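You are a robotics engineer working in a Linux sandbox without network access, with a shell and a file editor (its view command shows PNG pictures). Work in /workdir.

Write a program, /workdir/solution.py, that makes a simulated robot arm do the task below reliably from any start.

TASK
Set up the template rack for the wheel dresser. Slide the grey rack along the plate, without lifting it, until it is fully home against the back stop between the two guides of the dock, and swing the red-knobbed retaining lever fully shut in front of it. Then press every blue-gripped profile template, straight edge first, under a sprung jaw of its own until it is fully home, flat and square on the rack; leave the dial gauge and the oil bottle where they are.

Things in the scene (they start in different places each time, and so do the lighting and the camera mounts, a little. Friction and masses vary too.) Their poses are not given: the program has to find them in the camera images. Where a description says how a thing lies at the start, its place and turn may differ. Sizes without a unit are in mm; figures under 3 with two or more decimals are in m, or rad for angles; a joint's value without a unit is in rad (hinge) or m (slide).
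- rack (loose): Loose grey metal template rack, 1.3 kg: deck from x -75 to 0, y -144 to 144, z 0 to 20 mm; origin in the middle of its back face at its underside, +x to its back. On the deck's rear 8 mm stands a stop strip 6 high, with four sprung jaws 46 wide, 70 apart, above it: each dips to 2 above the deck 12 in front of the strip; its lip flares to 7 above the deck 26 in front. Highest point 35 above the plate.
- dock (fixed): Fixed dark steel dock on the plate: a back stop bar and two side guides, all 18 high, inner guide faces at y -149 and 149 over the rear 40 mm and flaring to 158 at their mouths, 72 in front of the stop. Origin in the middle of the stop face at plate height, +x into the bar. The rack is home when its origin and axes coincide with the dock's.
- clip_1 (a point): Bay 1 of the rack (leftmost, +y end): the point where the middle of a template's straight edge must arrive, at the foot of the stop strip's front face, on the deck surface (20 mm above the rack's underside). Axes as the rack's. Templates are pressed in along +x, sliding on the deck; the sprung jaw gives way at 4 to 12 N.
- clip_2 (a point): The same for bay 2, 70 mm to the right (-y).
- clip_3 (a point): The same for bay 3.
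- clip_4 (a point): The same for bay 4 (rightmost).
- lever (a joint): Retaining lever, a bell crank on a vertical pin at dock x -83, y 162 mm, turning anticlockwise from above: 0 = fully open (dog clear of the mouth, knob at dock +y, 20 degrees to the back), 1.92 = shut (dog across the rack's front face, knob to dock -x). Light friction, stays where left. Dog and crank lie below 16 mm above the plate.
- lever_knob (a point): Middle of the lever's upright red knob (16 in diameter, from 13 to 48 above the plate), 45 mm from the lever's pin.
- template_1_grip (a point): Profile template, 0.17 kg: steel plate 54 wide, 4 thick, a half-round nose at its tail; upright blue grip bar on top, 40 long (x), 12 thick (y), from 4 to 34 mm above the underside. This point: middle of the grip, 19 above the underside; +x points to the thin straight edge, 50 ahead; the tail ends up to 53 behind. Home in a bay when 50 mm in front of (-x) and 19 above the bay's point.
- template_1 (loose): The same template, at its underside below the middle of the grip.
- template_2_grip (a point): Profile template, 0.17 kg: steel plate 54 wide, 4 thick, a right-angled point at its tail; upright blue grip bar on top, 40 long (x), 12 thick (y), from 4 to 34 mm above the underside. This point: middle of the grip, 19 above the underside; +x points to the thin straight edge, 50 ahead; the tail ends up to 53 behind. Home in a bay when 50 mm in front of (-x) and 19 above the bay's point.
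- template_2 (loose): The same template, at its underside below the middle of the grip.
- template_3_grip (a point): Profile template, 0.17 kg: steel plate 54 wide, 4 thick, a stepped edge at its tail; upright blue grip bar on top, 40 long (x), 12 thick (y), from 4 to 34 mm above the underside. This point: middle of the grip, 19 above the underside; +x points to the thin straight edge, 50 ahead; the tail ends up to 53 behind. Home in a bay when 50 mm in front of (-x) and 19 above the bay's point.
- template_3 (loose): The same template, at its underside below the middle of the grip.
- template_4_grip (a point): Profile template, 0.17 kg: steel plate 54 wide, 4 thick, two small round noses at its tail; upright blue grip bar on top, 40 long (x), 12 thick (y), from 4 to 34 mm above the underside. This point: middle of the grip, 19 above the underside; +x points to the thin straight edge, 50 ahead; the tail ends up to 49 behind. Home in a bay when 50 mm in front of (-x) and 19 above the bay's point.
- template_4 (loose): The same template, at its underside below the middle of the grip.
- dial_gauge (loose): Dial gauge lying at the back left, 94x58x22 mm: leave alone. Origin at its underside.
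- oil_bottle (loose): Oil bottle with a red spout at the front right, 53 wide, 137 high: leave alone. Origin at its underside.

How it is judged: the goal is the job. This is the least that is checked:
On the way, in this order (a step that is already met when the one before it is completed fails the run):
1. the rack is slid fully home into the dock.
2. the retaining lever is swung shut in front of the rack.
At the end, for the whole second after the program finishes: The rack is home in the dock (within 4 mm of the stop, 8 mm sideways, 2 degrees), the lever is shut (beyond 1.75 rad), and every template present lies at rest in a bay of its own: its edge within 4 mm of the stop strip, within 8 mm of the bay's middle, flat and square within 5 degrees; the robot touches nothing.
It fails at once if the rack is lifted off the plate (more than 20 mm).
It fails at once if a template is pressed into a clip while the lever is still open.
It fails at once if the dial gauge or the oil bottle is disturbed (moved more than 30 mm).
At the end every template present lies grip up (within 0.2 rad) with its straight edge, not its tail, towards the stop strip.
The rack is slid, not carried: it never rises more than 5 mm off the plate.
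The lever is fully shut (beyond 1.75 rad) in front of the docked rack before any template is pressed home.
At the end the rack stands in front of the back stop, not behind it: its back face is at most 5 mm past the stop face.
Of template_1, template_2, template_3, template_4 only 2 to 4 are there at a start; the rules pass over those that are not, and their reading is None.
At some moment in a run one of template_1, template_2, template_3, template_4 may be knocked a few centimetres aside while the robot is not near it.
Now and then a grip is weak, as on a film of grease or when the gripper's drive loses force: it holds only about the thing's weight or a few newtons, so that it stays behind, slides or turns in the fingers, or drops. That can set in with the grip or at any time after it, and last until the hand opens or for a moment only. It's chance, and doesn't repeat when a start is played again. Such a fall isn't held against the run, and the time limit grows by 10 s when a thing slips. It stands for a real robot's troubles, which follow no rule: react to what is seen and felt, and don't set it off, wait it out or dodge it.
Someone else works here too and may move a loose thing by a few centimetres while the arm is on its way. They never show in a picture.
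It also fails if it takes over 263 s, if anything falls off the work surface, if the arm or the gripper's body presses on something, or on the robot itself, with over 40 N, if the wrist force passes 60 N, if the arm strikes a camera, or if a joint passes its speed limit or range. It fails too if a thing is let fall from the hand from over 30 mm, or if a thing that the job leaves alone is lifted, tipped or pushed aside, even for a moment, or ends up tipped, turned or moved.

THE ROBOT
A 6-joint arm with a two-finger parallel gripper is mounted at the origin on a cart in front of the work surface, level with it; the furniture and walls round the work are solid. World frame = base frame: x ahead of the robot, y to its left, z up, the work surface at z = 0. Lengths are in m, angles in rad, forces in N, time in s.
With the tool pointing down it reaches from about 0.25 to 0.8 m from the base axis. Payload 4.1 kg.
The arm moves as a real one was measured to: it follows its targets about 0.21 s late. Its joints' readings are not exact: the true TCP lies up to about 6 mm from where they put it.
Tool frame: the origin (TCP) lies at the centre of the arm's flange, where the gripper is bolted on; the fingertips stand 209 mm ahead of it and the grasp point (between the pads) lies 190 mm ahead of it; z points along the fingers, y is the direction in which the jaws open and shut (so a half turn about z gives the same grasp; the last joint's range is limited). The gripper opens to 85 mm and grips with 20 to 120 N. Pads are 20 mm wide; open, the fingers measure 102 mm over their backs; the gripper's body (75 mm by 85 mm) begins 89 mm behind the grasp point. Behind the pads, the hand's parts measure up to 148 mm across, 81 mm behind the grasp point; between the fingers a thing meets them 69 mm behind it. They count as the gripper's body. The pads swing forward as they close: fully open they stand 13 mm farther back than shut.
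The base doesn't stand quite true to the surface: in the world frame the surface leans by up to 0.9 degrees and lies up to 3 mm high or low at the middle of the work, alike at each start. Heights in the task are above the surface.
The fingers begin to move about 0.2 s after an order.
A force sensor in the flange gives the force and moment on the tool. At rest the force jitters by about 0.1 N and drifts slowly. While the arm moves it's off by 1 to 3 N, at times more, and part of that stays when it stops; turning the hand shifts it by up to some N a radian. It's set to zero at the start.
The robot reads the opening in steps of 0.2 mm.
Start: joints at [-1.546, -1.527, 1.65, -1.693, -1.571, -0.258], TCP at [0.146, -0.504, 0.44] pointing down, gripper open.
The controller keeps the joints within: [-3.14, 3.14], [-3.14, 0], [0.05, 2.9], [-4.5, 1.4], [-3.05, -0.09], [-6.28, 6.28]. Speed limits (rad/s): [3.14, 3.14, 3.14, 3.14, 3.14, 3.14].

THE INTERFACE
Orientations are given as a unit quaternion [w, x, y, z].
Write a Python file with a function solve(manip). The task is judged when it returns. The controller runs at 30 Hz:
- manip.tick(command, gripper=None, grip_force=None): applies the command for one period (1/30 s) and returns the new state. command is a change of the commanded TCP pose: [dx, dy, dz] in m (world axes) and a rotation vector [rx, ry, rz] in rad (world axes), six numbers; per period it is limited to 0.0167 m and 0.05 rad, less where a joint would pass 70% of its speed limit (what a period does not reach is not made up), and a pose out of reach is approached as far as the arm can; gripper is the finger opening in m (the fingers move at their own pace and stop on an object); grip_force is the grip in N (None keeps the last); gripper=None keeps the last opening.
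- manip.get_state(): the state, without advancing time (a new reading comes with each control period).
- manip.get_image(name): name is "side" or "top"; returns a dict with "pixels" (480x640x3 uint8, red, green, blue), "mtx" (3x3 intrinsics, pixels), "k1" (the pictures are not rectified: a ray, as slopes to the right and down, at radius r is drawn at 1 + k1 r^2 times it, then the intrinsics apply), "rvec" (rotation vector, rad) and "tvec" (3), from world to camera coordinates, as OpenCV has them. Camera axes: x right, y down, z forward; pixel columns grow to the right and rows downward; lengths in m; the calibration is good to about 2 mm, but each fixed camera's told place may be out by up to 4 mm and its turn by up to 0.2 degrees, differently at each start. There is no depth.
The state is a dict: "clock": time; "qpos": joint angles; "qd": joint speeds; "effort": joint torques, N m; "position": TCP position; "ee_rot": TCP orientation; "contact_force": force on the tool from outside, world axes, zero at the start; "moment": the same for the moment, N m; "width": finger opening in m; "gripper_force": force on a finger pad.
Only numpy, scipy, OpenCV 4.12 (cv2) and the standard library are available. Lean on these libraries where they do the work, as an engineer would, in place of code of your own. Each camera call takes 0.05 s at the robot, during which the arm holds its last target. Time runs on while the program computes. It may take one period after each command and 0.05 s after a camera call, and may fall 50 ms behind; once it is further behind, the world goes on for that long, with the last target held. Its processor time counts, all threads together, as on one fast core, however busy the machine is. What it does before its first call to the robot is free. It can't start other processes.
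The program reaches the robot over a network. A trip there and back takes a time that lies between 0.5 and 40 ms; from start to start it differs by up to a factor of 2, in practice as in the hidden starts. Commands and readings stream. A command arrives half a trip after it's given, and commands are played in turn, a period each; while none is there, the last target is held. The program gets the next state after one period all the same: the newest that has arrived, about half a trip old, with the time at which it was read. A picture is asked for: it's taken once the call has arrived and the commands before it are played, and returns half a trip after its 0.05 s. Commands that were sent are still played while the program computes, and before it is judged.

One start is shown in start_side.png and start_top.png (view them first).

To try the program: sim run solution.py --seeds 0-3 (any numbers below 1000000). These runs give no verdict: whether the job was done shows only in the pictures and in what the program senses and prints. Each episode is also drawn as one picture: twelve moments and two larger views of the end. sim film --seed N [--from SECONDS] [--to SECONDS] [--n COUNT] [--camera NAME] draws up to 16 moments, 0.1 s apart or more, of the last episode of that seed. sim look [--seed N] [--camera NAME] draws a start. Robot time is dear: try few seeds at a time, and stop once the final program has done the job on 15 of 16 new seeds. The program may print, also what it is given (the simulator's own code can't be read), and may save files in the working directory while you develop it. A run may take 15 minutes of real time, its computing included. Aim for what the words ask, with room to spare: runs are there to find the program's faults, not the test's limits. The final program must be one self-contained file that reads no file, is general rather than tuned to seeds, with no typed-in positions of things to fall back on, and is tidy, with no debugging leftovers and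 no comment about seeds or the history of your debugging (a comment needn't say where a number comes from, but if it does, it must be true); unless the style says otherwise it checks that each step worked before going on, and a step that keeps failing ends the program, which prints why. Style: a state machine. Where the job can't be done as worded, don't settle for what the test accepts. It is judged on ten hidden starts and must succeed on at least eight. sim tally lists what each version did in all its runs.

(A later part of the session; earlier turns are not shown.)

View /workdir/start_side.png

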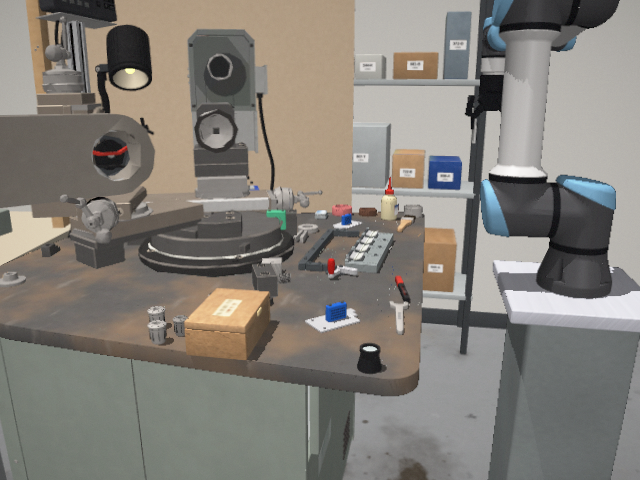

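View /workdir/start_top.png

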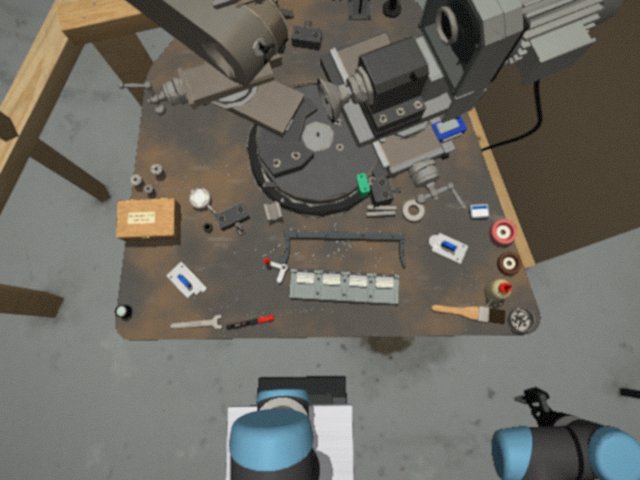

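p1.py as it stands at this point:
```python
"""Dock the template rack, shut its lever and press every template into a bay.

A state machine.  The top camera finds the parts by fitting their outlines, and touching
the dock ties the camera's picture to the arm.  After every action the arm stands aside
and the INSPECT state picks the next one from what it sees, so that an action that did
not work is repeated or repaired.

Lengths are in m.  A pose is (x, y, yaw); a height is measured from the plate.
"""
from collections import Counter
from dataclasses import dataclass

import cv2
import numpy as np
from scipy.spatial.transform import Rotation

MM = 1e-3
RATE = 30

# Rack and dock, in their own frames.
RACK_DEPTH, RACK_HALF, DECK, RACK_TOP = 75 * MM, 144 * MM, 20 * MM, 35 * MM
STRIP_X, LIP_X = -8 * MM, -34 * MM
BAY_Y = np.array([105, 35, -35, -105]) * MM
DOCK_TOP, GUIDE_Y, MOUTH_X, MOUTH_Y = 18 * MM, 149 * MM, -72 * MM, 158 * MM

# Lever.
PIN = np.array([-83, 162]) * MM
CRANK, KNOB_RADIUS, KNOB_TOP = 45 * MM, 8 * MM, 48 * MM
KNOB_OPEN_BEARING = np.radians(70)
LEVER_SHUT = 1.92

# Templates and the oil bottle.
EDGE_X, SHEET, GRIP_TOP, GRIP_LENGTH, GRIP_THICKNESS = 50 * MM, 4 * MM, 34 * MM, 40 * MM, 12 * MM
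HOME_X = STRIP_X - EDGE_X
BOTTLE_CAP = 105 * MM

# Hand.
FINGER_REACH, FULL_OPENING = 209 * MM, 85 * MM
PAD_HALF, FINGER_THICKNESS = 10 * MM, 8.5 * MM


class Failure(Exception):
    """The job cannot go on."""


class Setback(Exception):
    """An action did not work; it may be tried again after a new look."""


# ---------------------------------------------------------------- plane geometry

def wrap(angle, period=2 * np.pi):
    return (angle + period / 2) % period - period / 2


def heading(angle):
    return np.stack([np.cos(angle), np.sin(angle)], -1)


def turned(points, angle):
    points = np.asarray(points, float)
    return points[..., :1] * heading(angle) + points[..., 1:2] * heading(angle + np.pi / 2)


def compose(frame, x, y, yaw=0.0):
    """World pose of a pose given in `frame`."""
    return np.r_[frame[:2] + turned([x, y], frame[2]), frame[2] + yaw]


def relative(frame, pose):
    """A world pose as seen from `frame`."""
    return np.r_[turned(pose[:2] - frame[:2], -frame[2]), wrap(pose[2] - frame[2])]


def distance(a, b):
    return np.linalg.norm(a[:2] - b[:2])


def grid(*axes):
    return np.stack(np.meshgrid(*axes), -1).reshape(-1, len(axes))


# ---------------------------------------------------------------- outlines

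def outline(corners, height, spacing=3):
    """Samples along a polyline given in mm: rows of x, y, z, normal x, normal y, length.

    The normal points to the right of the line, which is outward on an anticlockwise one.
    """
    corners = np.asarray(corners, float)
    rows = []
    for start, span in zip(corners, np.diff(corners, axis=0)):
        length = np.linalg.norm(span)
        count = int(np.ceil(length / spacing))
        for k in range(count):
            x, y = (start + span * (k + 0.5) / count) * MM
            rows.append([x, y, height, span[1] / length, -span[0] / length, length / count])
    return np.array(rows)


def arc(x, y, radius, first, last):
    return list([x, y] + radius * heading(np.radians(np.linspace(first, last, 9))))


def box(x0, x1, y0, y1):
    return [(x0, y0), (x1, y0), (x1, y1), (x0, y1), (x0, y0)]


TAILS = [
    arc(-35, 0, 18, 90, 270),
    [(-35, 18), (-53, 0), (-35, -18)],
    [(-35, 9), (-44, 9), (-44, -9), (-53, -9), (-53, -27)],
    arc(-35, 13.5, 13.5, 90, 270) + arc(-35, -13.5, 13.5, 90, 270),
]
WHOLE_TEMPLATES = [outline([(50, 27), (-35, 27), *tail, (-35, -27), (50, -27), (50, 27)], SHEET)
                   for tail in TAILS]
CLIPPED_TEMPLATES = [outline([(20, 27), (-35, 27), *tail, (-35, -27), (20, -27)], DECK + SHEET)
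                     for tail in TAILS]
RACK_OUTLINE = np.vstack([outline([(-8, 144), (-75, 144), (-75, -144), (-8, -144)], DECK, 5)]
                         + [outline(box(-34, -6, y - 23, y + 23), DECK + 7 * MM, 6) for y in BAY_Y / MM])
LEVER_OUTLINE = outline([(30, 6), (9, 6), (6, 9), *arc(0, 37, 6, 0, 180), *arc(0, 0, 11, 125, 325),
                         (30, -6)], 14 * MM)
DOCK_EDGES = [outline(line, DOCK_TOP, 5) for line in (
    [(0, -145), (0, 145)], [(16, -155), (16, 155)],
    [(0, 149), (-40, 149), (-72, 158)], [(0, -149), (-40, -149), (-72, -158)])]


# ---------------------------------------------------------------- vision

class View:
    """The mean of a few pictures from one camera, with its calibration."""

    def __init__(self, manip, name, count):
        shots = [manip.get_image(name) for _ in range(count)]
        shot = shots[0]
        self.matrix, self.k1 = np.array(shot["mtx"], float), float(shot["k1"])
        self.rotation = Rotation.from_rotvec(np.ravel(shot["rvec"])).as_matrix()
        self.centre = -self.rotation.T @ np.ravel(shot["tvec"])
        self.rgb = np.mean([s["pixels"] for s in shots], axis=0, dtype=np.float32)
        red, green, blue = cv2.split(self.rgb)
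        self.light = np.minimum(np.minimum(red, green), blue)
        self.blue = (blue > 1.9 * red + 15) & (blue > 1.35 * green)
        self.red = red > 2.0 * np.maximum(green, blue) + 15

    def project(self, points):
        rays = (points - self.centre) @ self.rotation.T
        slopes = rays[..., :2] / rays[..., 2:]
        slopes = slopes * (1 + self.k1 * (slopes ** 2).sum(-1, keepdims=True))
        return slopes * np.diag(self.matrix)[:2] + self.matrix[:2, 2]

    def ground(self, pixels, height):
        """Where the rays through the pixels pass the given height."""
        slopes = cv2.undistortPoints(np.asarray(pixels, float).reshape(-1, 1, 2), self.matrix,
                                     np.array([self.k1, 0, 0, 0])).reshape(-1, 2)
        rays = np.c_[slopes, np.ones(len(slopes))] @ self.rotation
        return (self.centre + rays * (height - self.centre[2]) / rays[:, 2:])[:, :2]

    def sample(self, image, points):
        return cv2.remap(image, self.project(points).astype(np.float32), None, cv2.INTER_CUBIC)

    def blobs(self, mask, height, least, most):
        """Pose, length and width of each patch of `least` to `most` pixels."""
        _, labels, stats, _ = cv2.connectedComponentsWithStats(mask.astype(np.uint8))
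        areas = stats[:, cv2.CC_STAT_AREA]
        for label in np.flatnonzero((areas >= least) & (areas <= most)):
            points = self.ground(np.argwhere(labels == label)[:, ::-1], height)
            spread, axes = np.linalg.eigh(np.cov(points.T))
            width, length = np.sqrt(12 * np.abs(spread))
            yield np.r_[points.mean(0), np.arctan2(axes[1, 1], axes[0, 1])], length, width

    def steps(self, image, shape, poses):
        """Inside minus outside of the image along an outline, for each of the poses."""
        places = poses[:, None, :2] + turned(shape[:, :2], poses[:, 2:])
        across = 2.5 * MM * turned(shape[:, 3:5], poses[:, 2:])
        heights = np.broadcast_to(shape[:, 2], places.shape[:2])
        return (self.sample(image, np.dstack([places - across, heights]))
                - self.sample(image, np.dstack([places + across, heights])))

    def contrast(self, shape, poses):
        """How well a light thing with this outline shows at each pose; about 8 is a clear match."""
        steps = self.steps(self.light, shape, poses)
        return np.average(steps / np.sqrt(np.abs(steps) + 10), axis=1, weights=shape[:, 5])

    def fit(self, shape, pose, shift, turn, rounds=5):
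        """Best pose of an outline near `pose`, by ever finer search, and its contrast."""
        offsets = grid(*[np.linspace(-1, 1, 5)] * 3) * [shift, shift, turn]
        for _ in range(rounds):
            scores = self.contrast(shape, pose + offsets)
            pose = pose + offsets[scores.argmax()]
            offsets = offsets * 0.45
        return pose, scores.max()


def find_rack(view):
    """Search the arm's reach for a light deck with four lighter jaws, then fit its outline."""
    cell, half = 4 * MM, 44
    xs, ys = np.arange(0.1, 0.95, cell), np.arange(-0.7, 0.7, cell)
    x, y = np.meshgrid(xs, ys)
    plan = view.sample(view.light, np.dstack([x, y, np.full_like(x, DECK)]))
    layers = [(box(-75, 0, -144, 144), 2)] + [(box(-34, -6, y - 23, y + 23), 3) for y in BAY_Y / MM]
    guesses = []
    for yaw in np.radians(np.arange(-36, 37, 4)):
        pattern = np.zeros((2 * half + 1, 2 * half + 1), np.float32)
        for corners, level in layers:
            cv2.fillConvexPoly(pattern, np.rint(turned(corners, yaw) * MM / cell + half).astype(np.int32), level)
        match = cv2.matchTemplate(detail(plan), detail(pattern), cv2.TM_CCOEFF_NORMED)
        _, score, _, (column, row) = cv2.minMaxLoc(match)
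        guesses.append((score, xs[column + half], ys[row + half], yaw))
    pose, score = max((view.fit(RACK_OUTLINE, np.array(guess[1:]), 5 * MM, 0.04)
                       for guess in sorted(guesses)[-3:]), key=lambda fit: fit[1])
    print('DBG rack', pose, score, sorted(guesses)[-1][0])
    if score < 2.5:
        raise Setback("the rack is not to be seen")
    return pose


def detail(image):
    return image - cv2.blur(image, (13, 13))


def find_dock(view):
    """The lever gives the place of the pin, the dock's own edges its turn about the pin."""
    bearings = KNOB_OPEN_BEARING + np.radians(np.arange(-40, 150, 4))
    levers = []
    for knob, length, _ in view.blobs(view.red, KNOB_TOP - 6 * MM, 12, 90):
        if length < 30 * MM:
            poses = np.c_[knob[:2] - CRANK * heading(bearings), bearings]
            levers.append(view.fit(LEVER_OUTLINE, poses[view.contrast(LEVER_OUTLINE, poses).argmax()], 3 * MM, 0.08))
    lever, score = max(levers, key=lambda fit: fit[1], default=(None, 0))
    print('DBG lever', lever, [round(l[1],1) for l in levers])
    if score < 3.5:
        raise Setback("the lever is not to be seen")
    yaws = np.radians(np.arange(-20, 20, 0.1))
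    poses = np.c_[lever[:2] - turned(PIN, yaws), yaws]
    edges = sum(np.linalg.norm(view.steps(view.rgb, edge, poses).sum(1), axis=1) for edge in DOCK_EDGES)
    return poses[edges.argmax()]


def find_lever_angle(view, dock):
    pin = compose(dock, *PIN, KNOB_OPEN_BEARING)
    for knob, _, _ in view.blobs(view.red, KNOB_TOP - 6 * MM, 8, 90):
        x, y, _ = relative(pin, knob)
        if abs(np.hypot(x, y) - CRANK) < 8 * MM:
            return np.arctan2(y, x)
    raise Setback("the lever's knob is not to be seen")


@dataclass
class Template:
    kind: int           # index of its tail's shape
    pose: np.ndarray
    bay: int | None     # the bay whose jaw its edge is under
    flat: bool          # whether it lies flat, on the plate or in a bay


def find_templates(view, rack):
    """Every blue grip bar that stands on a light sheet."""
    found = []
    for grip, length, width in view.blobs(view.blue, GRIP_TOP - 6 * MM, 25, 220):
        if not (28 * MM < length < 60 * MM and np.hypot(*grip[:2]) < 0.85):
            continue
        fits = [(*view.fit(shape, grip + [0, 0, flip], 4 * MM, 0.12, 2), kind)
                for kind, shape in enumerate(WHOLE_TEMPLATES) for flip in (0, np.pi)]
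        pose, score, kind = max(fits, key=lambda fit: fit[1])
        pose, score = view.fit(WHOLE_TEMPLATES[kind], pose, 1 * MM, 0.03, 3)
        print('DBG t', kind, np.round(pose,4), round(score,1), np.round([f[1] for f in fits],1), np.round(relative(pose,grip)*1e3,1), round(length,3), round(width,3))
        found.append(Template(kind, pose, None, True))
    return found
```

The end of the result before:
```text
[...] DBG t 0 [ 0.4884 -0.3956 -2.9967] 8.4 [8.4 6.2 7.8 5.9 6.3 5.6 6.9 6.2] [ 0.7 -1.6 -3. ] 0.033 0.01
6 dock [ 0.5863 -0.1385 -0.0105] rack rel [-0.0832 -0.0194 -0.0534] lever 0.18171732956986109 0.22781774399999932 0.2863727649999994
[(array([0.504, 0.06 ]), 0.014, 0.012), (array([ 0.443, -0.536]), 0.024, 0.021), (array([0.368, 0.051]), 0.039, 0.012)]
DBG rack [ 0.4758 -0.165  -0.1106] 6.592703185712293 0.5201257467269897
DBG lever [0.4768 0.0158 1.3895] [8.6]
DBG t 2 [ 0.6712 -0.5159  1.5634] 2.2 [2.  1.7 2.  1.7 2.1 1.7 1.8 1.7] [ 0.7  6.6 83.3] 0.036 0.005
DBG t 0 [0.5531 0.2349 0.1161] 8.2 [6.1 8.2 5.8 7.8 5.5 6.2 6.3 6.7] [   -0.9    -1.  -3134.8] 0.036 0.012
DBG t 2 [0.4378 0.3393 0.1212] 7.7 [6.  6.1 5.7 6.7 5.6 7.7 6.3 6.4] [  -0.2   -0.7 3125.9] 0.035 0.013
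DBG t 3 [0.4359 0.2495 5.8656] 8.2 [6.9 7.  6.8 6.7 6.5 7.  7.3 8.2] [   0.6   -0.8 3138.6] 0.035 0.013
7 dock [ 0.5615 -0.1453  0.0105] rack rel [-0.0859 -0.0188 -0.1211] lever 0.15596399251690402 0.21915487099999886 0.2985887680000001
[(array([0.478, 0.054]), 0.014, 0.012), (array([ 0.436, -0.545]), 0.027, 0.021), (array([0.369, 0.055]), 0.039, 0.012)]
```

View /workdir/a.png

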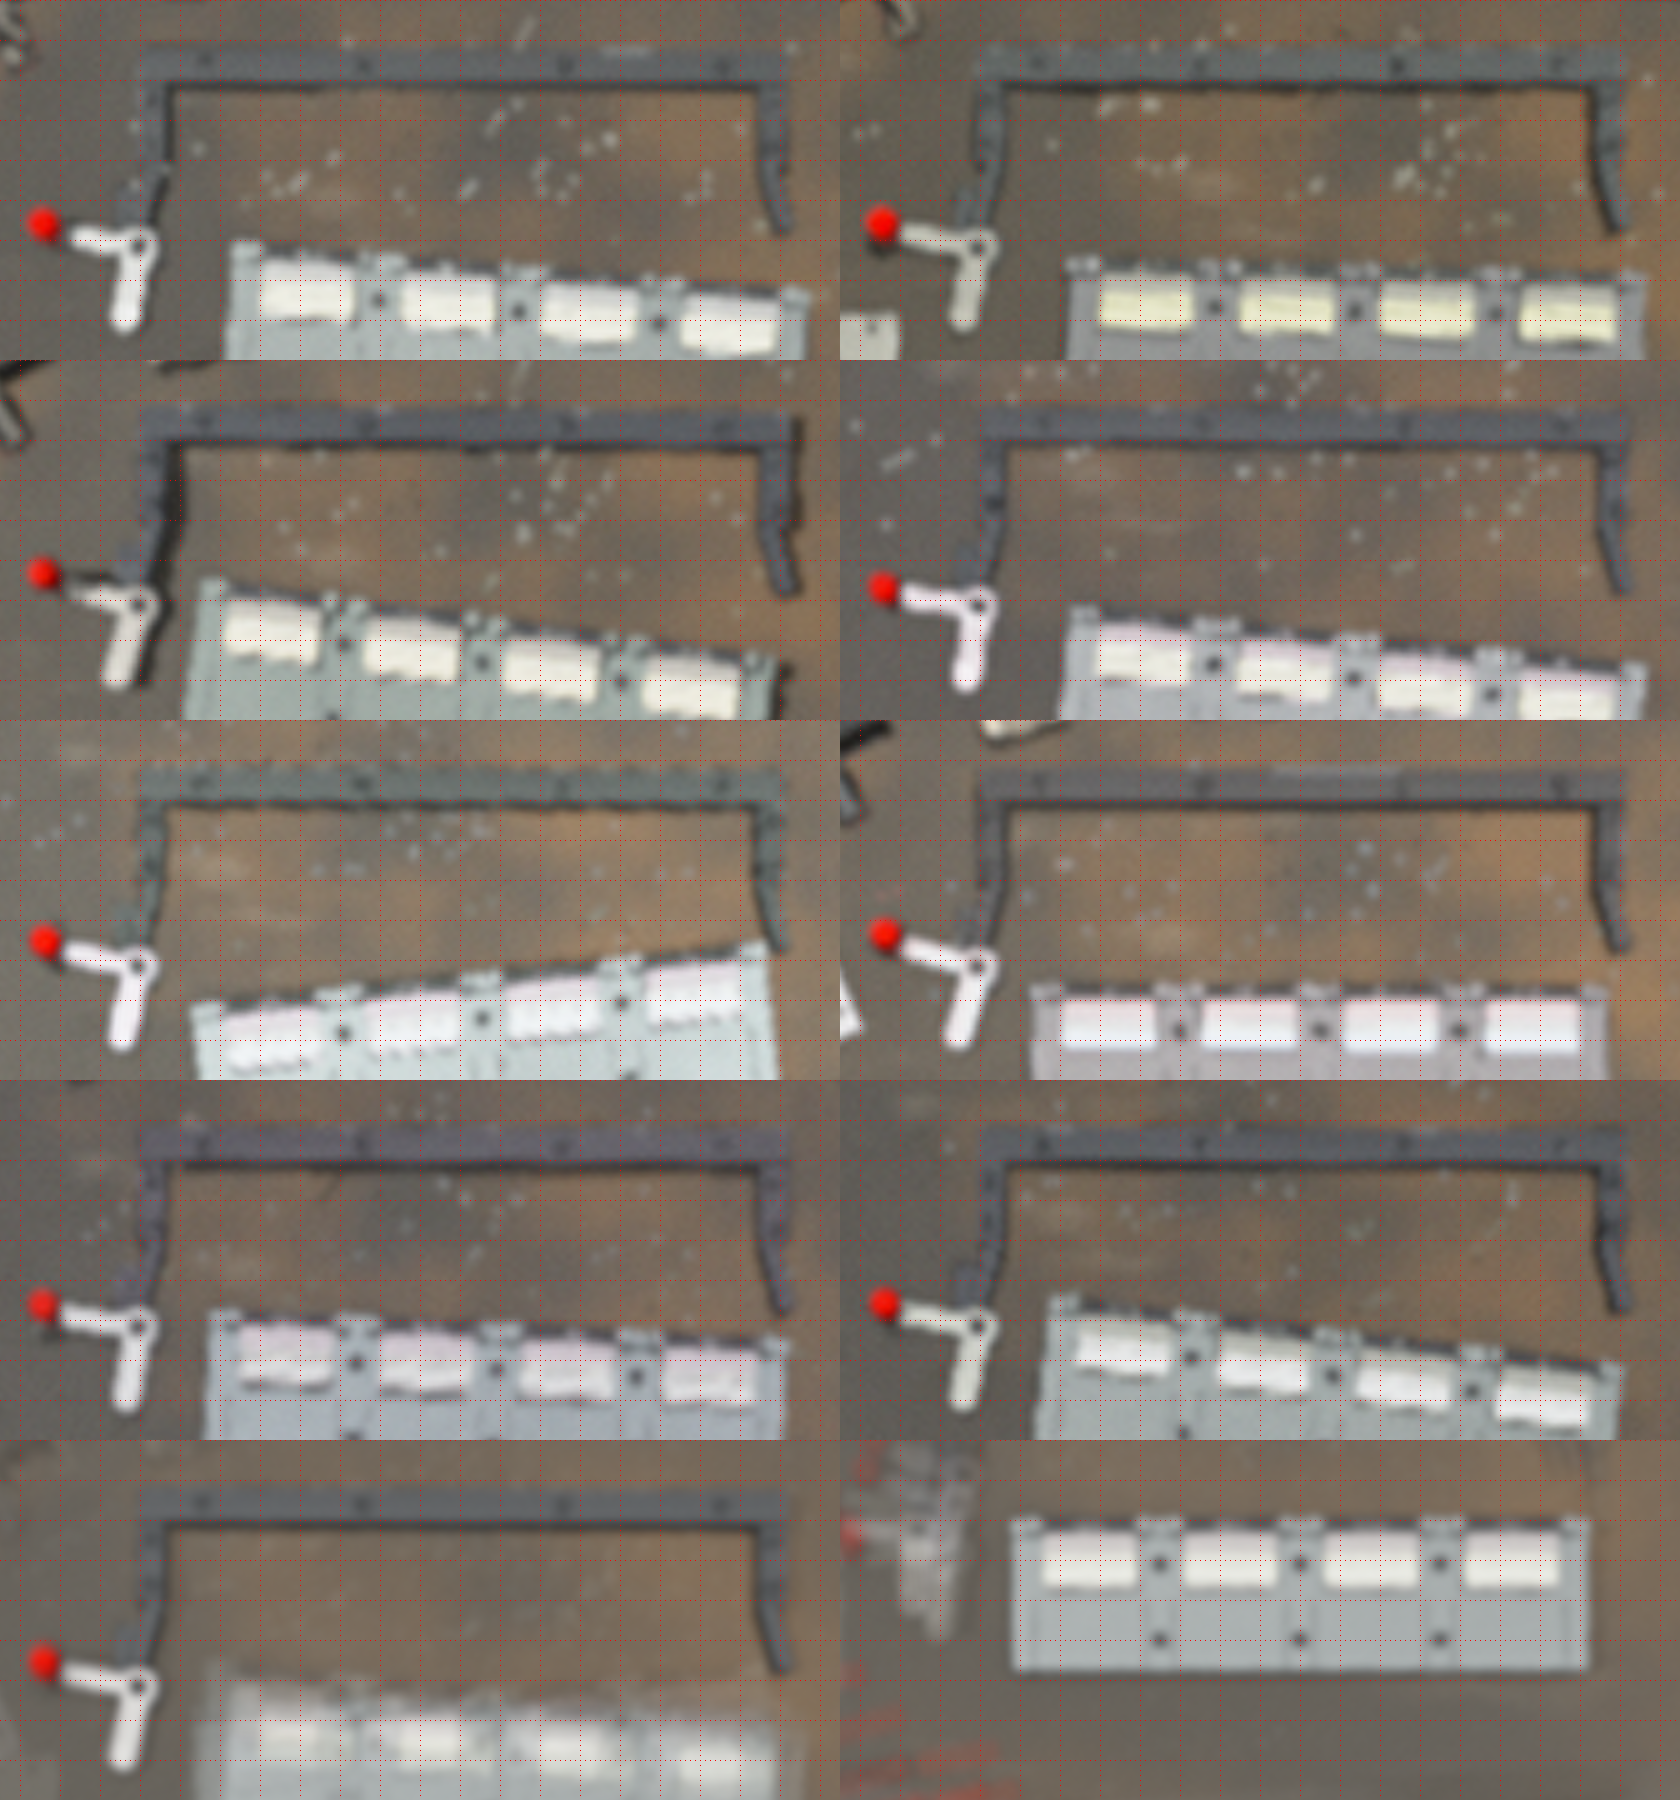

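```bash
cd /workdir; python3 - <<'E'
s=open('p1.py').read()
s=s[:s.index('@dataclass\nclass Template')]
s=s.replace("    print('DBG rack', pose, score, sorted(guesses)[-1][0])\n","").replace("    print('DBG lever', lever, [round(l[1],1) for l in levers])\n","")
s=s.replace('''DOCK_EDGES = [outline(line, DOCK_TOP, 5) for line in (
    [(0, -145), (0, 145)], [(16, -155), (16, 155)],
    [(0, 149), (-40, 149), (-72, 158)], [(0, -149), (-40, -149), (-72, -158)])]''','''DOCK_EDGES = [outline([(0, -145), (0, 145)], 0, 5),
              outline([(16, -155), (16, 155)], DOCK_TOP, 5),
              outline([(0, 149), (-40, 149), (-72, 158)], 0, 5),
              outline([(0, -149), (-40, -149), (-72, -158)], 0, 5)]''')
s=s.replace('''    plan = view.sample(view.light, np.dstack([x, y, np.full_like(x, DECK)]))''','''    plan = detail(view.sample(view.light, np.dstack([x, y, np.full_like(x, DECK)])))''').replace("matchTemplate(detail(plan),","matchTemplate(plan,")
s+='''def find_bottles(view):
    """Everything that looks like the oil bottle's red cap."""
    return [pose for pose, length, width in view.blobs(view.red, BOTTLE_CAP, 25, 250)
            if width > 16 * MM and length < 45 * MM]


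@dataclass
class Template:
    kind: int           # index of its tail's shape
    pose: np.ndarray
    clipped: bool       # on the deck, with its edge past the lips of the jaws
    flat: bool          # the top of its grip is seen right above the middle of its sheet


def fit_template(view, shapes, guesses):
    """Pose, contrast and kind of the best match among the shapes near any of the guesses."""
    fits = []
    for guess in guesses:
        rough, _ = view.fit(shapes[0], guess, 5 * MM, 0.14, 3)
        fits += [(view.contrast(shape, rough[None])[0], kind, rough) for kind, shape in enumerate(shapes)]
    _, kind, rough = max(fits, key=lambda fit: fit[0])
    return *view.fit(shapes[kind], rough, 2 * MM, 0.03, 3), kind


def find_templates(view, rack):
    """Every blue grip bar that stands on a light sheet."""
    found = []
    for (low, length, _), (high, _, _) in zip(view.blobs(view.blue, GRIP_TOP, 25, 260),
                                              view.blobs(view.blue, GRIP_TOP + DECK, 25, 260)):
        if not 26 * MM < length < 60 * MM or np.hypot(*low[:2]) > 0.82:
            continue
        high[2] = rack[2] + wrap(high[2] - rack[2], np.pi)
        x, y, yaw = relative(rack, high)
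        clipped = LIP_X - EDGE_X < x < 0 and abs(y) < RACK_HALF and abs(yaw) < 0.6
        if clipped:
            grip, (pose, score, kind) = high, fit_template(view, CLIPPED_TEMPLATES, [high])
        else:
            grip, (pose, score, kind) = low, fit_template(view, WHOLE_TEMPLATES, [low, low + [0, 0, np.pi]])
        dbg('tpl', kind, clipped, relative(rack, pose) * 1e3, score, relative(pose, grip) * 1e3)
        if clipped or score > 3.2:
            found.append(Template(kind, pose, clipped, distance(pose, grip) < 4 * MM))
    return found


def grip_in_picture(view, pose):
    """Pixel at the middle of the blue that shows where a template on the plate should have its grip."""
    corners = grid([-26 * MM, 26 * MM], [-12 * MM, 12 * MM], [0, GRIP_TOP + 4 * MM])
    pixels = view.project(np.c_[pose[:2] + turned(corners[:, :2], pose[2]), corners[:, 2]])
    window = cv2.fillConvexPoly(np.zeros(view.blue.shape, np.uint8),
                                cv2.convexHull(np.rint(pixels).astype(np.int32)), 1)
    blue = np.argwhere(view.blue & (window > 0))
    return blue.mean(0) if len(blue) else np.zeros(2)


# ---------------------------------------------------------------- arm

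DOWN = np.array([0.0, 0.0, -1.0])


def along(yaw):
    return np.r_[heading(yaw), 0.0]


def tip_setback(opening):
    """How much farther back the fingertips stand at this opening than when shut."""
    link, offset = 57 * MM, 6 * MM
    return np.sqrt(link ** 2 - offset ** 2) - np.sqrt(link ** 2 - (opening / 2 - offset) ** 2)


def hand_clearance(hand, opening, bottles):
    """Gap between the lowered hand and the nearest bottle."""
    half_size = [20 * MM, 33 * MM + opening / 2]
    gaps = [np.linalg.norm(np.maximum(np.abs(relative(hand, bottle)[:2]) - half_size, 0)) for bottle in bottles]
    return min(gaps, default=np.inf) - BOTTLE_RADIUS


class Arm:
    """Motion with the tool pointing down.  `target` is the commanded x, y, z and yaw of the TCP."""

    def __init__(self, manip):
        self.manip = manip
        self.state = manip.get_state()
        tool_x = Rotation.from_quat(self.state["ee_rot"], scalar_first=True).apply([1, 0, 0])
        self.target = np.r_[self.position, np.arctan2(tool_x[1], tool_x[0])]
        self.opening, self.squeeze = FULL_OPENING, 40

    @property
    def position(self):
        return np.array(self.state["position"])

    @property
    def force(self):
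        return np.array(self.state["contact_force"])

    @property
    def width(self):
        return self.state["width"]

    @property
    def pose(self):
        return self.target[[0, 1, 3]]

    def step(self, shift=(0, 0, 0), turn=0.0):
        self.state = self.manip.tick(np.r_[shift, 0, 0, turn], self.opening, self.squeeze)
        self.target = self.target + np.r_[shift, turn]

    def settle(self, seconds=0.4):
        """Let the arm catch up with its target; returns the force at rest."""
        forces = []
        for _ in range(round(seconds * RATE)):
            self.step()
            forces.append(self.force)
        return np.mean(forces[-3:], axis=0)

    def set_fingers(self, opening, squeeze=40):
        """Move the fingers and wait until they stand still."""
        self.opening, self.squeeze = opening, squeeze
        self.settle(0.3)
        for _ in range(20):
            before = self.width
            self.settle(0.13)
            if abs(self.width - before) < 0.3 * MM:
                break

    def follow(self, path, seconds, limit=25, floating=False):
        """Run smoothly along path(0..1) -> target; back off and give up above `limit` N.

        If `floating`, the height yields to vertical force.
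        """
        rest, sink = self.force, 0.0
        for u in np.linspace(0, 1, int(np.ceil(seconds * RATE)) + 1)[1:]:
            load = self.force - rest
            if np.linalg.norm(load) > limit:
                self.recoil(-load / np.linalg.norm(load))
                raise Setback("the hand ran into something")
            sink += give_way(load) if floating else 0.0
            change = path(u * u * (3 - 2 * u)) + [0, 0, sink, 0] - self.target
            self.step(change[:3], change[3])

    def move(self, pose, z, speed=0.42, **guard):
        """Straight move, timed to keep the tool and the last joint below their speed limits."""
        start = self.target
        span = np.r_[pose[:2], z, pose[2]] - start
        length, turn = np.linalg.norm(span[:3]), abs(span[3])
        seconds = 1.5 * max(length / speed, turn / 1.4, (turn + length / 0.3) / 2.1, np.sqrt(length), 0.1)
        self.follow(lambda u: start + u * span, seconds, **guard)

    def recoil(self, direction, gap=2 * MM):
        """Take the target back at once to `gap` short of where the arm is."""
        shift = self.position - gap * direction - self.target[:3]
        periods = int(np.linalg.norm(shift) / (10 * MM)) + 1
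        for _ in range(periods):
            self.step(shift / periods)
        self.settle(0.2)

    def feel(self, direction, stages, limit=4.5, floating=False):
        """Creep through `stages` of (travel, speed) until `limit` N oppose the motion.

        Returns the TCP's position at that moment, or None if nothing was met.
        """
        rest = self.settle()
        for travel, speed in stages:
            for _ in range(round(travel / speed * RATE)):
                load = self.force - rest
                if -load @ direction > limit:
                    contact = self.position
                    self.recoil(direction, 0.0 if floating else 2 * MM)
                    return contact
                self.step(direction * speed / RATE + [0, 0, give_way(load) if floating else 0.0])
        return None


def give_way(load):
    """Change of height in one period that keeps a held thing resting lightly on its support."""
    excess = load[2] - np.clip(load[2], 0.0, 6.0)
    return np.clip(excess * 0.004 * MM, -0.1 * MM, 0.1 * MM)


# ---------------------------------------------------------------- the job

PARK_X = 0.28                   # this close to the base the arm hides nothing from the top camera
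TRAVEL = 72 * MM                # fingertip height that clears all but the bottle, also with a template
CREEP, TOUCH = 12 * MM, 6 * MM  # speeds at which a collision is survived, and at which one is sought
PICK_MARGIN = 24 * MM           # opening beyond the size of the grip bar
TIP_GAP = 3 * MM                # fingertips above the sheet of a held template
LANDING_X = LIP_X - EDGE_X - 10 * MM
SEATING_FORCE = 24
TRIES = 4


class Job:
    """The state machine: every state is a method that returns the next state, or None at the end.

    Poses are as the top camera sees them; `self.offset` takes them to the arm's readings.
    """

    def __init__(self, manip):
        self.manip = manip
        self.arm = Arm(manip)
        self.offset = np.zeros(3)
        self.floor_touches = []
        self.tries = Counter()
        self.trouble = "it had no effect"
        self.dock = self.rack = self.lever = self.side_view = None
        self.bottles, self.templates, self.count = [], [], 0
        self.calibrated = self.rack_felt_home = self.holding = False
        self.template = self.bay = None
        self.grasp_turn = self.grasp_width = 0.0

    def run(self):
        state = self.inspect
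        while state:
            try:
                dbg('STATE', state.__name__, self.arm.state['clock'])
                state = state()
            except Setback as setback:
                self.trouble = str(setback)
                print(f"{self.arm.state['clock']:.0f} s, {state.__name__}: {setback}")
                self.attempt("recovering", 4 * TRIES)
                state = self.set_aside if self.holding else self.stand_aside

    # ------------------------------------------------------------ helpers

    def attempt(self, what, limit=TRIES):
        self.tries[what] += 1
        if self.tries[what] > limit:
            raise Failure(f"{what} failed {limit} times; last trouble: {self.trouble}")

    def floor(self, place):
        """TCP height at which the shut fingertips meet the plate, from a plane through the touches."""
        if not self.floor_touches:
            return FINGER_REACH
        middle = np.mean(self.floor_touches, axis=0)
        spread = self.floor_touches - middle
        slope = np.linalg.solve(spread[:, :2].T @ spread[:, :2] + 0.02 ** 2 * np.eye(2),
                                spread[:, :2].T @ spread[:, 2])
        return middle[2] + slope @ (place[:2] - middle[:2])

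    def tip_height(self, position=None):
        position = self.arm.target if position is None else position
        return position[2] - self.floor(position) + tip_setback(self.arm.opening)

    def go(self, pose, height, **options):
        """Move the fingertips to a height above a pose; the yaw is taken as it is."""
        pose = pose + self.offset
        self.arm.move(pose, self.floor(pose) + height - tip_setback(self.arm.opening), **options)

    def level(self, height, **options):
        self.go(self.arm.pose - self.offset, height, **options)

    def nearest_grasp(self, pose):
        """The pose or its half turn, whichever the wrist reaches sooner without winding up."""
        yaws = wrap(pose[2], np.pi) + np.array([-np.pi, 0, np.pi])
        return np.r_[pose[:2], yaws[np.argmin(np.abs(yaws - self.arm.pose[2]) + 0.3 * np.abs(yaws))]]

    def hover(self, pose, opening):
        """Bring the hand above a pose; returns how far the hand is turned against it."""
        hand = self.nearest_grasp(pose)
        self.arm.opening = opening
        self.go(hand, TRAVEL)
        return hand[2] - pose[2]

    def sink(self, clear, height):
        """Lower the fingertips briskly to `clear`, then warily to `height`."""
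        self.level(clear)
        if self.arm.feel(DOWN, [(clear - height, CREEP)], 6) is not None:
            raise Setback("the fingers came down on something")

    def touch(self, what, direction, stages, **options):
        contact = self.arm.feel(direction, stages, **options)
        if contact is None:
            raise Setback(f"did not feel {what}")
        return contact

    def felt_at(self, frame, position):
        """A TCP position in the frame of something the camera saw."""
        return relative(frame, np.r_[position[:2], 0] - self.offset)

    def check_grip(self):
        if abs(self.arm.width - self.grasp_width) > 3 * MM:
            self.holding = False
            self.arm.set_fingers(min(self.arm.width + PICK_MARGIN, FULL_OPENING))
            raise Setback("the grip bar is not between the pads")

    def release(self):
        self.arm.set_fingers(self.grasp_width + 16 * MM)
        self.holding = False

    def hand_for(self, pose):
        """Pose of the hand that puts the held template at `pose`."""
        yaw = self.arm.pose[2] + wrap(pose[2] + self.grasp_turn - self.arm.pose[2])
        return np.r_[pose[:2], yaw if abs(yaw) < 5 else wrap(yaw)]

    def bay_of(self, template):
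        return int(np.argmin(np.abs(BAY_Y - relative(self.rack, template.pose)[1])))

    def misfit(self, template):
        """How far a template is from home in its nearest bay, as shares of what is accepted."""
        home = compose(self.rack, HOME_X, BAY_Y[self.bay_of(template)])
        return np.abs(relative(home, template.pose)) / [2.5 * MM, 4 * MM, np.radians(3.5)]

    def is_home(self, template):
        return template.clipped and template.flat and self.misfit(template).max() < 1

    def look(self):
        view = View(self.manip, "top", 4)
        self.side_view = View(self.manip, "side", 1)
        if self.dock is None:
            self.dock = find_dock(view)
        score = 0
        if self.rack_felt_home:
            rack, score = view.fit(RACK_OUTLINE, self.dock, 4 * MM, 0.015, 4)
        self.rack = rack if score > 3.5 else find_rack(view)
        self.lever = find_lever_angle(view, self.dock)
        dbg('rack', relative(self.dock, self.rack) * 1e3, score, 'lever', self.lever)
        self.bottles = find_bottles(view) or self.bottles
        self.templates = find_templates(view, self.rack)
        self.count = max(self.count, len(self.templates), 2)

    # ------------------------------------------------------------ states

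    def stand_aside(self):
        """Rise and draw back out of the top camera's way."""
        if self.tip_height() < TRAVEL - MM:
            self.level(TRAVEL, limit=45)
        _, y, yaw = self.arm.pose
        self.arm.move([PARK_X, np.clip(y, -0.2, 0.3), yaw], self.arm.target[2])
        self.arm.settle(0.2)
        return self.inspect

    def inspect(self):
        """Check in the pictures what has been done, and choose what to do next."""
        self.look()
        if not self.calibrated:
            return self.probe_dock
        x, y, yaw = relative(self.dock, self.rack)
        in_line = abs(y) < 7 * MM and abs(yaw) < 0.06
        if not (self.rack_felt_home and in_line and abs(x) < 3 * MM):
            self.rack_felt_home = False
            if in_line and x > -8 * MM:
                return self.push_rack
            if self.lever > 0.35:
                return self.open_lever
            return self.push_rack if in_line and x > -35 * MM else self.steer_rack
        if self.lever < LEVER_SHUT - 0.1:
            return self.shut_lever
        return self.choose_template

    def probe_dock(self):
        """Touch the plate, the stop and both guides, to learn where the arm finds the dock."""
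        self.attempt("probing the dock")
        self.floor_touches = []
        stops, guides = [], []
        for side in (1, -1):
            place = compose(self.dock, -25 * MM, side * (GUIDE_Y - 24 * MM))
            if not self.floor_touches:
                turn = self.hover(place, 0.0)
                self.sink(RACK_TOP + 8 * MM, 9 * MM)
            else:
                self.go(place + [0, 0, turn], 7 * MM, speed=0.25)
            self.floor_touches.append(self.touch("the plate", DOWN, [(22 * MM, TOUCH)]))
            self.level(7 * MM)
            stops.append(self.touch("the stop", along(self.dock[2]), [(32 * MM, CREEP)]))
            guides.append(self.touch("a guide", side * along(self.dock[2] + np.pi / 2), [(32 * MM, CREEP)]))
        dx, dy, _ = stops[0] - stops[1]
        yaw = np.arctan2(-dx, dy)
        span = distance(*guides) + 2 * FINGER_THICKNESS
        felt = np.array([turned(np.mean(stops, axis=0)[:2], -yaw)[0] + PAD_HALF,
                         turned(np.mean(guides, axis=0)[:2], -yaw)[1]])
        dbg('probe', span, yaw - self.dock[2], (turned(felt, yaw) - self.dock[:2]) * 1e3, np.array(self.floor_touches)*1e3)
        if abs(span - 2 * GUIDE_Y) > 6 * MM or abs(yaw - self.dock[2]) > 0.025:
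            raise Setback("the dock does not feel as it looks")
        self.offset = np.r_[turned(felt, yaw), yaw] - self.dock
        self.calibrated = True
        return self.stand_aside

    def steer_rack(self):
        """Pinch the rack from front to back, line it up with the dock and slide it between the guides."""
        self.attempt("steering the rack")
        turn = np.pi / 2 + self.hover(compose(self.rack, -RACK_DEPTH / 2, 0, np.pi / 2), FULL_OPENING)
        self.sink(RACK_TOP + 4 * MM, 11 * MM)
        try:
            self.arm.set_fingers(RACK_DEPTH - 8 * MM, 50)
            dbg('rack width', self.arm.width, self.arm.force)
            if abs(self.arm.width - RACK_DEPTH) > 4 * MM:
                raise Setback("the rack is not between the pads")
            x = relative(self.dock, self.rack)[0]
            for stop in (x - 5 * MM, -24 * MM):
                hand = compose(self.dock, stop - RACK_DEPTH / 2, 0, turn) + self.offset
                self.arm.move(hand, self.arm.target[2], speed=0.04, limit=32, floating=True)
            self.arm.settle(0.2)
        finally:
            self.arm.set_fingers(FULL_OPENING)
        return self.stand_aside

    def push_rack(self):
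        """Push on the middle of the rack's front face until it stands against the stop."""
        self.attempt("pushing the rack home")
        gap = 8 * MM
        self.hover(compose(self.rack, -RACK_DEPTH - PAD_HALF - gap, 0), 0.0)
        self.sink(DECK + 6 * MM, 8 * MM)
        travel = gap - relative(self.dock, self.rack)[0]
        contact = self.touch("the rack meet the stop", along(self.dock[2]),
                             [(travel - 4 * MM, 2 * CREEP), (16 * MM, TOUCH)], limit=SEATING_FORCE)
        short = -self.felt_at(self.dock, contact)[0] - PAD_HALF - RACK_DEPTH
        dbg('rack short', short * 1e3)
        if short > 2 * MM:
            raise Setback(f"the rack stuck {short / MM:.0f} mm short of the stop")
        self.rack_felt_home = True
        return self.stand_aside

    def shut_lever(self):
        self.attempt("shutting the lever")
        return self.swing_lever(LEVER_SHUT)

    def open_lever(self):
        """Clear the mouth of the dock for a rack that is not home."""
        self.attempt("opening the lever")
        return self.swing_lever(0.0)

    def swing_lever(self, goal):
        """Push the knob round with the back of a finger until the lever meets its end stop."""
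        sense = np.sign(goal - self.lever)
        behind = sense * (KNOB_RADIUS + FINGER_THICKNESS)

        def finger(angle):
            return compose(compose(self.dock, *PIN, KNOB_OPEN_BEARING + angle), CRANK, -behind)

        first, last = self.lever - sense * 0.17, goal - sense * 0.1
        turn = self.hover(finger(first), 0.0)
        self.sink(KNOB_TOP + 4 * MM, 27 * MM)
        z = self.arm.target[2]
        self.arm.follow(lambda u: np.insert(finger(first + u * (last - first)) + self.offset + [0, 0, turn], 2, z),
                        0.5 + 1.6 * abs(last - first))
        c = self.touch("the lever's end stop", sense * along(finger(goal)[2] + np.pi / 2), [(14 * MM, TOUCH)], limit=10)
        dbg('lever end', self.felt_at(finger(goal), c) * 1e3)
        return self.stand_aside

    def choose_template(self):
        """Pick the next template and a bay for it, so that none is carried over another's bay."""
        waiting = [t for t in self.templates if not self.is_home(t)]
        if not waiting:
            if len(self.templates) < self.count:
                self.attempt("finding all templates")
                raise Setback("a template is not to be seen")
            print(f"Done: rack home, lever shut, {self.count} templates in their bays.")
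            return None
        self.template = min(waiting, key=lambda t: (not t.clipped, distance(t.pose, self.rack)))
        self.attempt(f"setting template {self.template.kind + 1}", TRIES + 2)
        taken = {self.bay_of(t) for t in self.templates if t.clipped and t is not self.template}
        free = [bay for bay in range(len(BAY_Y)) if bay not in taken]
        y = relative(self.rack, self.template.pose)[1]
        if abs(y) < RACK_HALF:
            self.bay = min(free, key=lambda bay: abs(BAY_Y[bay] - y))
        else:
            same_side = sum(relative(self.rack, t.pose)[1] * y > 0 for t in waiting)
            self.bay = (free if y > 0 else free[::-1])[min(same_side, len(free)) - 1]
        return self.pick

    def pick(self):
        """Feel for the template's sheet with the open fingers, rise a little and grip the bar.

        Where the bottle leaves the hand no room, the bar is taken by its ends instead.
        """
        template = self.template
        grasps = [(0.0, GRIP_THICKNESS), (np.pi / 2, GRIP_LENGTH)]
        room = [hand_clearance(template.pose + [0, 0, turn], width + PICK_MARGIN, self.bottles)
                for turn, width in grasps]
        if max(room) < 2 * MM:
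            raise Setback("the oil bottle is in the hand's way")
        by_ends = bool(room[0] < min(7 * MM, room[1]))
        turn, self.grasp_width = grasps[by_ends]
        self.grasp_turn = turn + self.hover(template.pose + [0, 0, turn], self.grasp_width + PICK_MARGIN)

        x, y, _ = relative(self.rack, template.pose)
        on_plate = template.flat and (abs(y) > RACK_HALF + 40 * MM or x < -RACK_DEPTH - 60 * MM)
        if on_plate and self.tries[f"setting template {template.kind + 1}"] == 1:
            self.arm.settle(0.2)
            before, now = (grip_in_picture(view, template.pose)
                           for view in (self.side_view, View(self.manip, "side", 1)))
            dbg('side shift', now - before, 'room', np.array(room) * 1e3)
            if distance(before, now) > 1.5:
                raise Setback("the template was moved")

        clear = GRIP_TOP + (6 * MM if on_plate else DECK + 10 * MM)
        self.level(clear)
        brisk = GRIP_TOP - 4 * MM if on_plate else GRIP_TOP
        contact = self.touch("the template", DOWN, [(brisk, CREEP), (clear - brisk + 10 * MM, TOUCH)])
        rise = self.tip_height(contact) - SHEET - (DECK if template.clipped else 0)
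        dbg('rise', rise * 1e3, contact * 1e3)
        if rise > GRIP_TOP - 10 * MM and template.flat and (on_plate or template.clipped):
            raise Setback("a finger came down on the grip bar")
        swing = tip_setback(self.arm.opening) - tip_setback(self.grasp_width)
        self.arm.move(self.arm.pose, contact[2] + TIP_GAP + swing)
        self.arm.set_fingers(self.grasp_width - 10 * MM, 80)
        dbg('width', self.arm.width * 1e3, self.arm.state['gripper_force'])
        self.check_grip()
        self.holding = True

        square = template.flat and not by_ends and rise < 6 * MM
        if template.clipped:
            return self.press if square and self.misfit(template)[1:].max() < 1 else self.withdraw
        if square and on_plate:
            self.floor_touches.append(np.r_[contact[:2], self.floor(contact) + rise])
        return self.carry if square else self.set_aside

    def withdraw(self):
        """Draw a badly seated template out from under the jaws."""
        x, y, _ = relative(self.rack, self.template.pose)
        self.arm.feel(-along(self.rack[2]), [(x - LANDING_X + 10 * MM, 2 * CREEP)], 30, floating=True)
        return self.carry if self.template.flat else self.set_aside

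    def lift(self):
        """Raise the held template and take it far enough from the bottle to be turned."""
        self.level(TRAVEL, speed=0.15)
        self.check_grip()
        for bottle in self.bottles:
            hand = self.arm.pose - self.offset
            gap, wanted = distance(hand, bottle), BOTTLE_RADIUS + 75 * MM
            if gap < wanted:
                self.go(np.r_[bottle[:2] + (hand - bottle)[:2] * wanted / gap, hand[2]], TRAVEL)

    def carry(self):
        """Bring the template in front of its jaw and lower it until it meets the deck."""
        self.lift()
        self.go(self.hand_for(compose(self.rack, LANDING_X, BAY_Y[self.bay])), TRAVEL)
        self.check_grip()
        landed = DECK + SHEET + TIP_GAP
        self.level(landed + 6 * MM, speed=0.04, limit=12)
        contact = self.arm.feel(DOWN, [(12 * MM, TOUCH)])
        self.check_grip()
        dbg('landed', contact is not None and (self.tip_height(contact) - landed) * 1e3)
        if contact is None or abs(self.tip_height(contact) - landed) > 3 * MM:
            raise Setback("the template has shifted in the fingers")
        self.arm.move(self.arm.pose, contact[2] + 0.3 * MM)
        return self.press

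    def press(self):
        """Slide the template under the jaw until the stop strip holds it, and let go."""
        travel = HOME_X - self.felt_at(self.rack, self.arm.target)[0]
        contact = self.arm.feel(along(self.rack[2] + self.offset[2]),
                                [(travel - 3 * MM, 1.5 * CREEP), (14 * MM, TOUCH)], SEATING_FORCE, floating=True)
        dbg('pressed', contact is not None and (self.felt_at(self.rack, contact)[0] - HOME_X) * 1e3)
        self.release()
        if contact is None:
            raise Setback("the fingers slid along the grip bar")
        return self.stand_aside

    def set_aside(self):
        """Lay a template that is not held squarely on the plate in front of the rack, to take it anew."""
        self.attempt("laying a template aside", 2 * TRIES)
        self.lift()
        others = [t.pose for t in self.templates if t is not self.template and not t.clipped]
        spots = [compose(self.dock, -165 * MM, y * MM, yaw) for y in (0, -60, 60) for yaw in (np.pi / 2, -np.pi / 2)]
        hands = sorted((self.hand_for(spot) for spot in spots), key=lambda hand: abs(hand[2] - self.arm.pose[2]))
        self.go(max(hands, key=lambda hand: min([0.12] + [distance(hand, other) for other in others])), TRAVEL)
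        self.check_grip()
        self.level(35 * MM, speed=0.06, limit=12)
        self.touch("the plate", DOWN, [(24 * MM, CREEP), (16 * MM, TOUCH)])
        self.release()
        return self.stand_aside


def solve(manip):
    cv2.setNumThreads(1)
    try:
        Job(manip).run()
    except Failure as failure:
        print(f"Giving up: {failure}")
'''
s=s.replace("BOTTLE_CAP = 105 * MM","BOTTLE_CAP, BOTTLE_RADIUS = 103 * MM, 27 * MM")
open('src.py','w').write(s)
E
cat > hook.py <<'E'

import pickle as _pk
np.set_printoptions(suppress=True, precision=1, legacy='1.25', linewidth=200)
_cur=['']
def dbg(*a):
    if a[0]=='STATE':
        _cur[0]=a[1]
        if a[1] in('stand_aside','choose_template'): return
    print(*[round(float(x),3) if isinstance(x,(float,np.floating)) else str(x).replace('\n','') for x in a])
_solve=solve
def solve(m):
    L=[];I=[]
    class W:
        def get_state(s): return m.get_state()
        def get_image(s,n):
            im=m.get_image(n); I.append((n,m.get_state()['clock'],im)); return im
        def tick(s,c,g=None,f=None):
            st=m.tick(c,g,f); L.append((_cur[0],c,st)); return st
    try: _solve(W())
    finally:
        key=int(abs(I[0][2]['tvec'][0])*1e7); print('KEY',key)
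        _pk.dump((L,I),open(f'data/r{key}.pkl','wb'))
E
cat > mk.sh <<'E'
cat src.py hook.py > dev.py
grep -v '^\s*dbg(' src.py | sed 's/^        c = self.touch/        self.touch/' > solution.py
E
sh mk.sh; time sim run dev.py --seeds 0
```

```text
seed 0: ran (119.96 s, 1.91 s of it while the program computed)
  peaks (forces smoothed over 0.04 s; joint_speed as a share of its limit): {'wrist_N': 35.69, 'joint_speed': 0.51}; upsets: ['template_1 knocked at 46.3 s']
  printed:
    STATE inspect 0.0
    rack [-91.8 -30.5 -71.3] 0 lever 0.191
    tpl 3 False [ 14.8 375.  152.2] 9.378 [   -2.7    -2.5 -3053.7]
    tpl 0 False [  23.9 -320.2 2627.9] 8.084 [  3.6  -2.  -58.7]
    tpl 2 False [ -57.9  445.8 -464. ] 9.059 [   1.1   -3.4 3091.1]
    tpl 1 False [ -87.1  344.1 2312.8] 9.609 [ -1.8   2.7 -52.8]
    STATE probe_dock 0.0
    probe 0.299 0.01 [-6.2  1.7] [[ 567.9   33.6  203.2] [ 569.6 -216.4  205.5]]
    STATE inspect 22.917
    rack [-91.7 -30.5 -70.7] 0 lever 0.185
    tpl 3 False [ 14.9 374.9 153.8] 9.381 [   -2.7    -2.6 -3051.5]
    tpl 0 False [  23.7 -320.3 2627.4] 8.082 [  3.6  -2.  -58.7]
    tpl 2 False [ -57.6  445.9 -463.4] 9.051 [   1.2   -3.4 3073.9]
    tpl 1 False [ -87.1  344.1 2320.5] 9.617 [ -1.9   2.5 -56.4]
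    STATE steer_rack 22.917
    rack width 0.072 [-11.1  -7.2  21.3]
    STATE inspect 34.792
    rack [-23.8   0.2  -1. ] 0 lever 0.185
    tpl 3 False [-26.7 342.2  81.9] 9.392 [   -2.9    -2.5 -3053.7]
    tpl 0 False [ -66.5 -351.9 2557.7] 8.094 [  3.6  -2.  -58.7]
    tpl 2 False [ -94.3  417.8 -533. ] 9.06 [   0.9   -3.4 3096.3]
    tpl 1 False [-130.7  318.6 2249.4] 9.632 [ -2.1   2.7 -52.7]
    STATE push_rack 34.792
    rack short -1.198
    STATE inspect 43.642
    rack [0.5 0.5 1. ] 7.066 lever 0.191
    tpl 3 False [-50.3 342.   79.9] 9.393 [   -2.9    -2.5 -3053.7]
    tpl 0 False [ -91.8 -352.  2549.6] 8.098 [  3.4  -2.1 -52.7]
    tpl 2 False [-117.7  417.9 -531.8] 9.063 [   1.1   -3.5 3077.6]
    tpl 1 False [-154.3  318.5 2243.7] 9.615 [ -1.9   2.8 -44.4]
    STATE shut_lever 43.642
    lever end [  -1.7    4.3 3124.7]
    STATE inspect 55.525
    rack [ 0.7  0.4 -1.2] 6.921 lever 1.945
    tpl 3 False [-51.4 342.   82.1] 9.412 [   -2.7    -2.5 -3053.7]
    tpl 2 False [-119.   417.6 -532.9] 9.104 [   1.3   -3.1 3073.9]
    tpl 0 False [-142.4 -344.8 2539.9] 8.093 [  2.8  -2.2 -34.5]
    tpl 1 False [-155.2  318.2 2245.9] 9.645 [ -1.9   2.8 -44.4]
    STATE pick 55.525
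    side shift [ 0. -0.] room [693.6 717.8]
    rise 0.423 [534.8 252.6 204.6]
    width 7.426 81.05
    63 s, pick: the grip bar is not between the pads
    STATE inspect 64.875
    rack [ 0.7  0.4 -1.2] 6.954 lever 1.945
    tpl 3 False [-51.5 343.4  86.6] 9.367 [   -2.     -3.  -3104.1]
    tpl 2 False [-118.9  417.7 -531.3] 9.128 [   1.2   -3.5 3073.9]
    tpl 0 False [-142.4 -344.8 2540.6] 8.143 [  2.8  -2.2 -35.2]
    tpl 1 False [-155.3  318.4 2246.4] 9.697 [ -2.    2.8 -63.9]
    STATE pick 64.875
    rise 0.43 [534.7 254.  204.6]
    width 7.426 81.054
    72 s, pick: the grip bar is not between the pads
    STATE inspect 73.692
    rack [ 0.7  0.4 -1.2] 6.965 lever 1.95
    tpl 3 False [-51.1 344.9  86.5] 9.362 [   -2.7    -2.5 -3082.1]
    tpl 2 False [-119.   417.9 -530.3] 9.076 [   1.4   -3.6 3073. ]
    tpl 0 False [-142.4 -344.8 2539.9] 8.147 [  2.8  -2.2 -34.5]
    tpl 1 False [-155.2  318.3 2242.8] 9.697 [ -1.8   2.7 -52.8]
    STATE pick 73.692
    rise 0.431 [535.1 255.5 204.6]
    width 7.426 81.05
    81 s, pick: the grip bar is not between the pads
    STATE inspect 82.55
    rack [ 0.7  0.4 -1.2] 6.961 lever 1.945
    tpl 3 False [-51.  346.3  88.5] 9.26 [   -2.5    -3.1 -3109.3]
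    tpl 2 False [-119.1  418.1 -526.2] 8.945 [   1.6   -3.5 3067.2]
    tpl 0 False [-142.4 -344.9 2539.9] 8.157 [  2.9  -2.2 -34.5]
    tpl 1 False [-155.2  318.3 2245.8] 9.7 [ -1.8   2.7 -55.8]
    STATE pick 82.55
    rise 0.419 [535.2 257.  204.6]
    width 7.426 81.047
    90 s, pick: the grip bar is not between the pads
    STATE inspect 91.4
    rack [ 0.7  0.4 -1.2] 6.958 lever 1.95
    tpl 3 False [-51.1 347.6  94.8] 9.172 [   -1.4    -2.4 -3067.9]
    tpl 2 False [-119.4  418.6 -516.8] 8.988 [   1.9   -3.7 3077.6]
    tpl 0 False [-142.4 -344.8 2539.9] 8.133 [  2.8  -2.1 -34.5]
    tpl 1 False [-155.4  318.4 2247.4] 9.694 [ -2.2   2.7 -45.9]
    STATE pick 91.4
    rise 0.435 [535.1 258.2 204.6]
    width 7.426 81.035
    99 s, pick: the grip bar is not between the pads
    STATE inspect 100.233
    rack [ 0.7  0.4 -1.2] 6.96 lever 1.945
    tpl 3 False [-50.7 349.1  99.6] 9.234 [   -1.9    -3.4 -3105.6]
    tpl 2 False [-119.6  419.4 -500.8] 8.954 [   1.4   -3.6 3107.1]
    tpl 0 False [-142.4 -344.8 2539.9] 8.158 [  2.8  -2.2 -34.5]
    tpl 1 False [-155.2  318.3 2245.8] 9.696 [ -1.8   2.7 -55.8]
    STATE pick 100.233
    rise 0.429 [535.5 259.7 204.6]
    width 7.426 81.038
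    108 s, pick: the grip bar is not between the pads
    STATE inspect 109.075
    rack [ 0.7  0.4 -1.2] 6.955 lever 1.945
    tpl 3 False [-50.8 350.5 105.2] 9.212 [   -1.5    -2.7 -3075.3]
    tpl 2 False [-120.3  420.8 -495.8] 8.917 [   1.4   -3.5 3096.3]
    tpl 0 False [-142.4 -344.8 2539.9] 8.147 [  2.8  -2.2 -34.5]
    tpl 1 False [-155.2  318.1 2248.8] 9.691 [ -1.6   2.6 -58.9]
    STATE pick 109.075
    side shift [ 0.1 -0.1] room [672.8 655.8]
    rise 1.354 [431.1 228.1 205.8]
    width 7.426 80.905
    117 s, pick: the grip bar is not between the pads
    STATE inspect 117.858
    rack [ 0.7  0.4 -1.2] 6.952 lever 1.94
    tpl 3 False [-50.8 350.5 105.2] 9.214 [   -1.5    -2.7 -3075.3]
    tpl 2 False [-120.1  420.8 -492.7] 8.91 [   1.2   -3.6 3093.3]
    tpl 0 False [-142.4 -344.8 2540.6] 8.148 [  2.8  -2.2 -35.2]
    tpl 1 False [-152.6  320.5 2251.6] 9.7 [ -1.4   2.7 -20.2]
    Giving up: setting template 4 failed 6 times; last trouble: the grip bar is not between the pads
    KEY 775629
seed 0 drawn, picture: /workdir/pics/film_10_0.png
1 run

real	6m24.137s
user	0m0.066s
sys	0m0.020s
```

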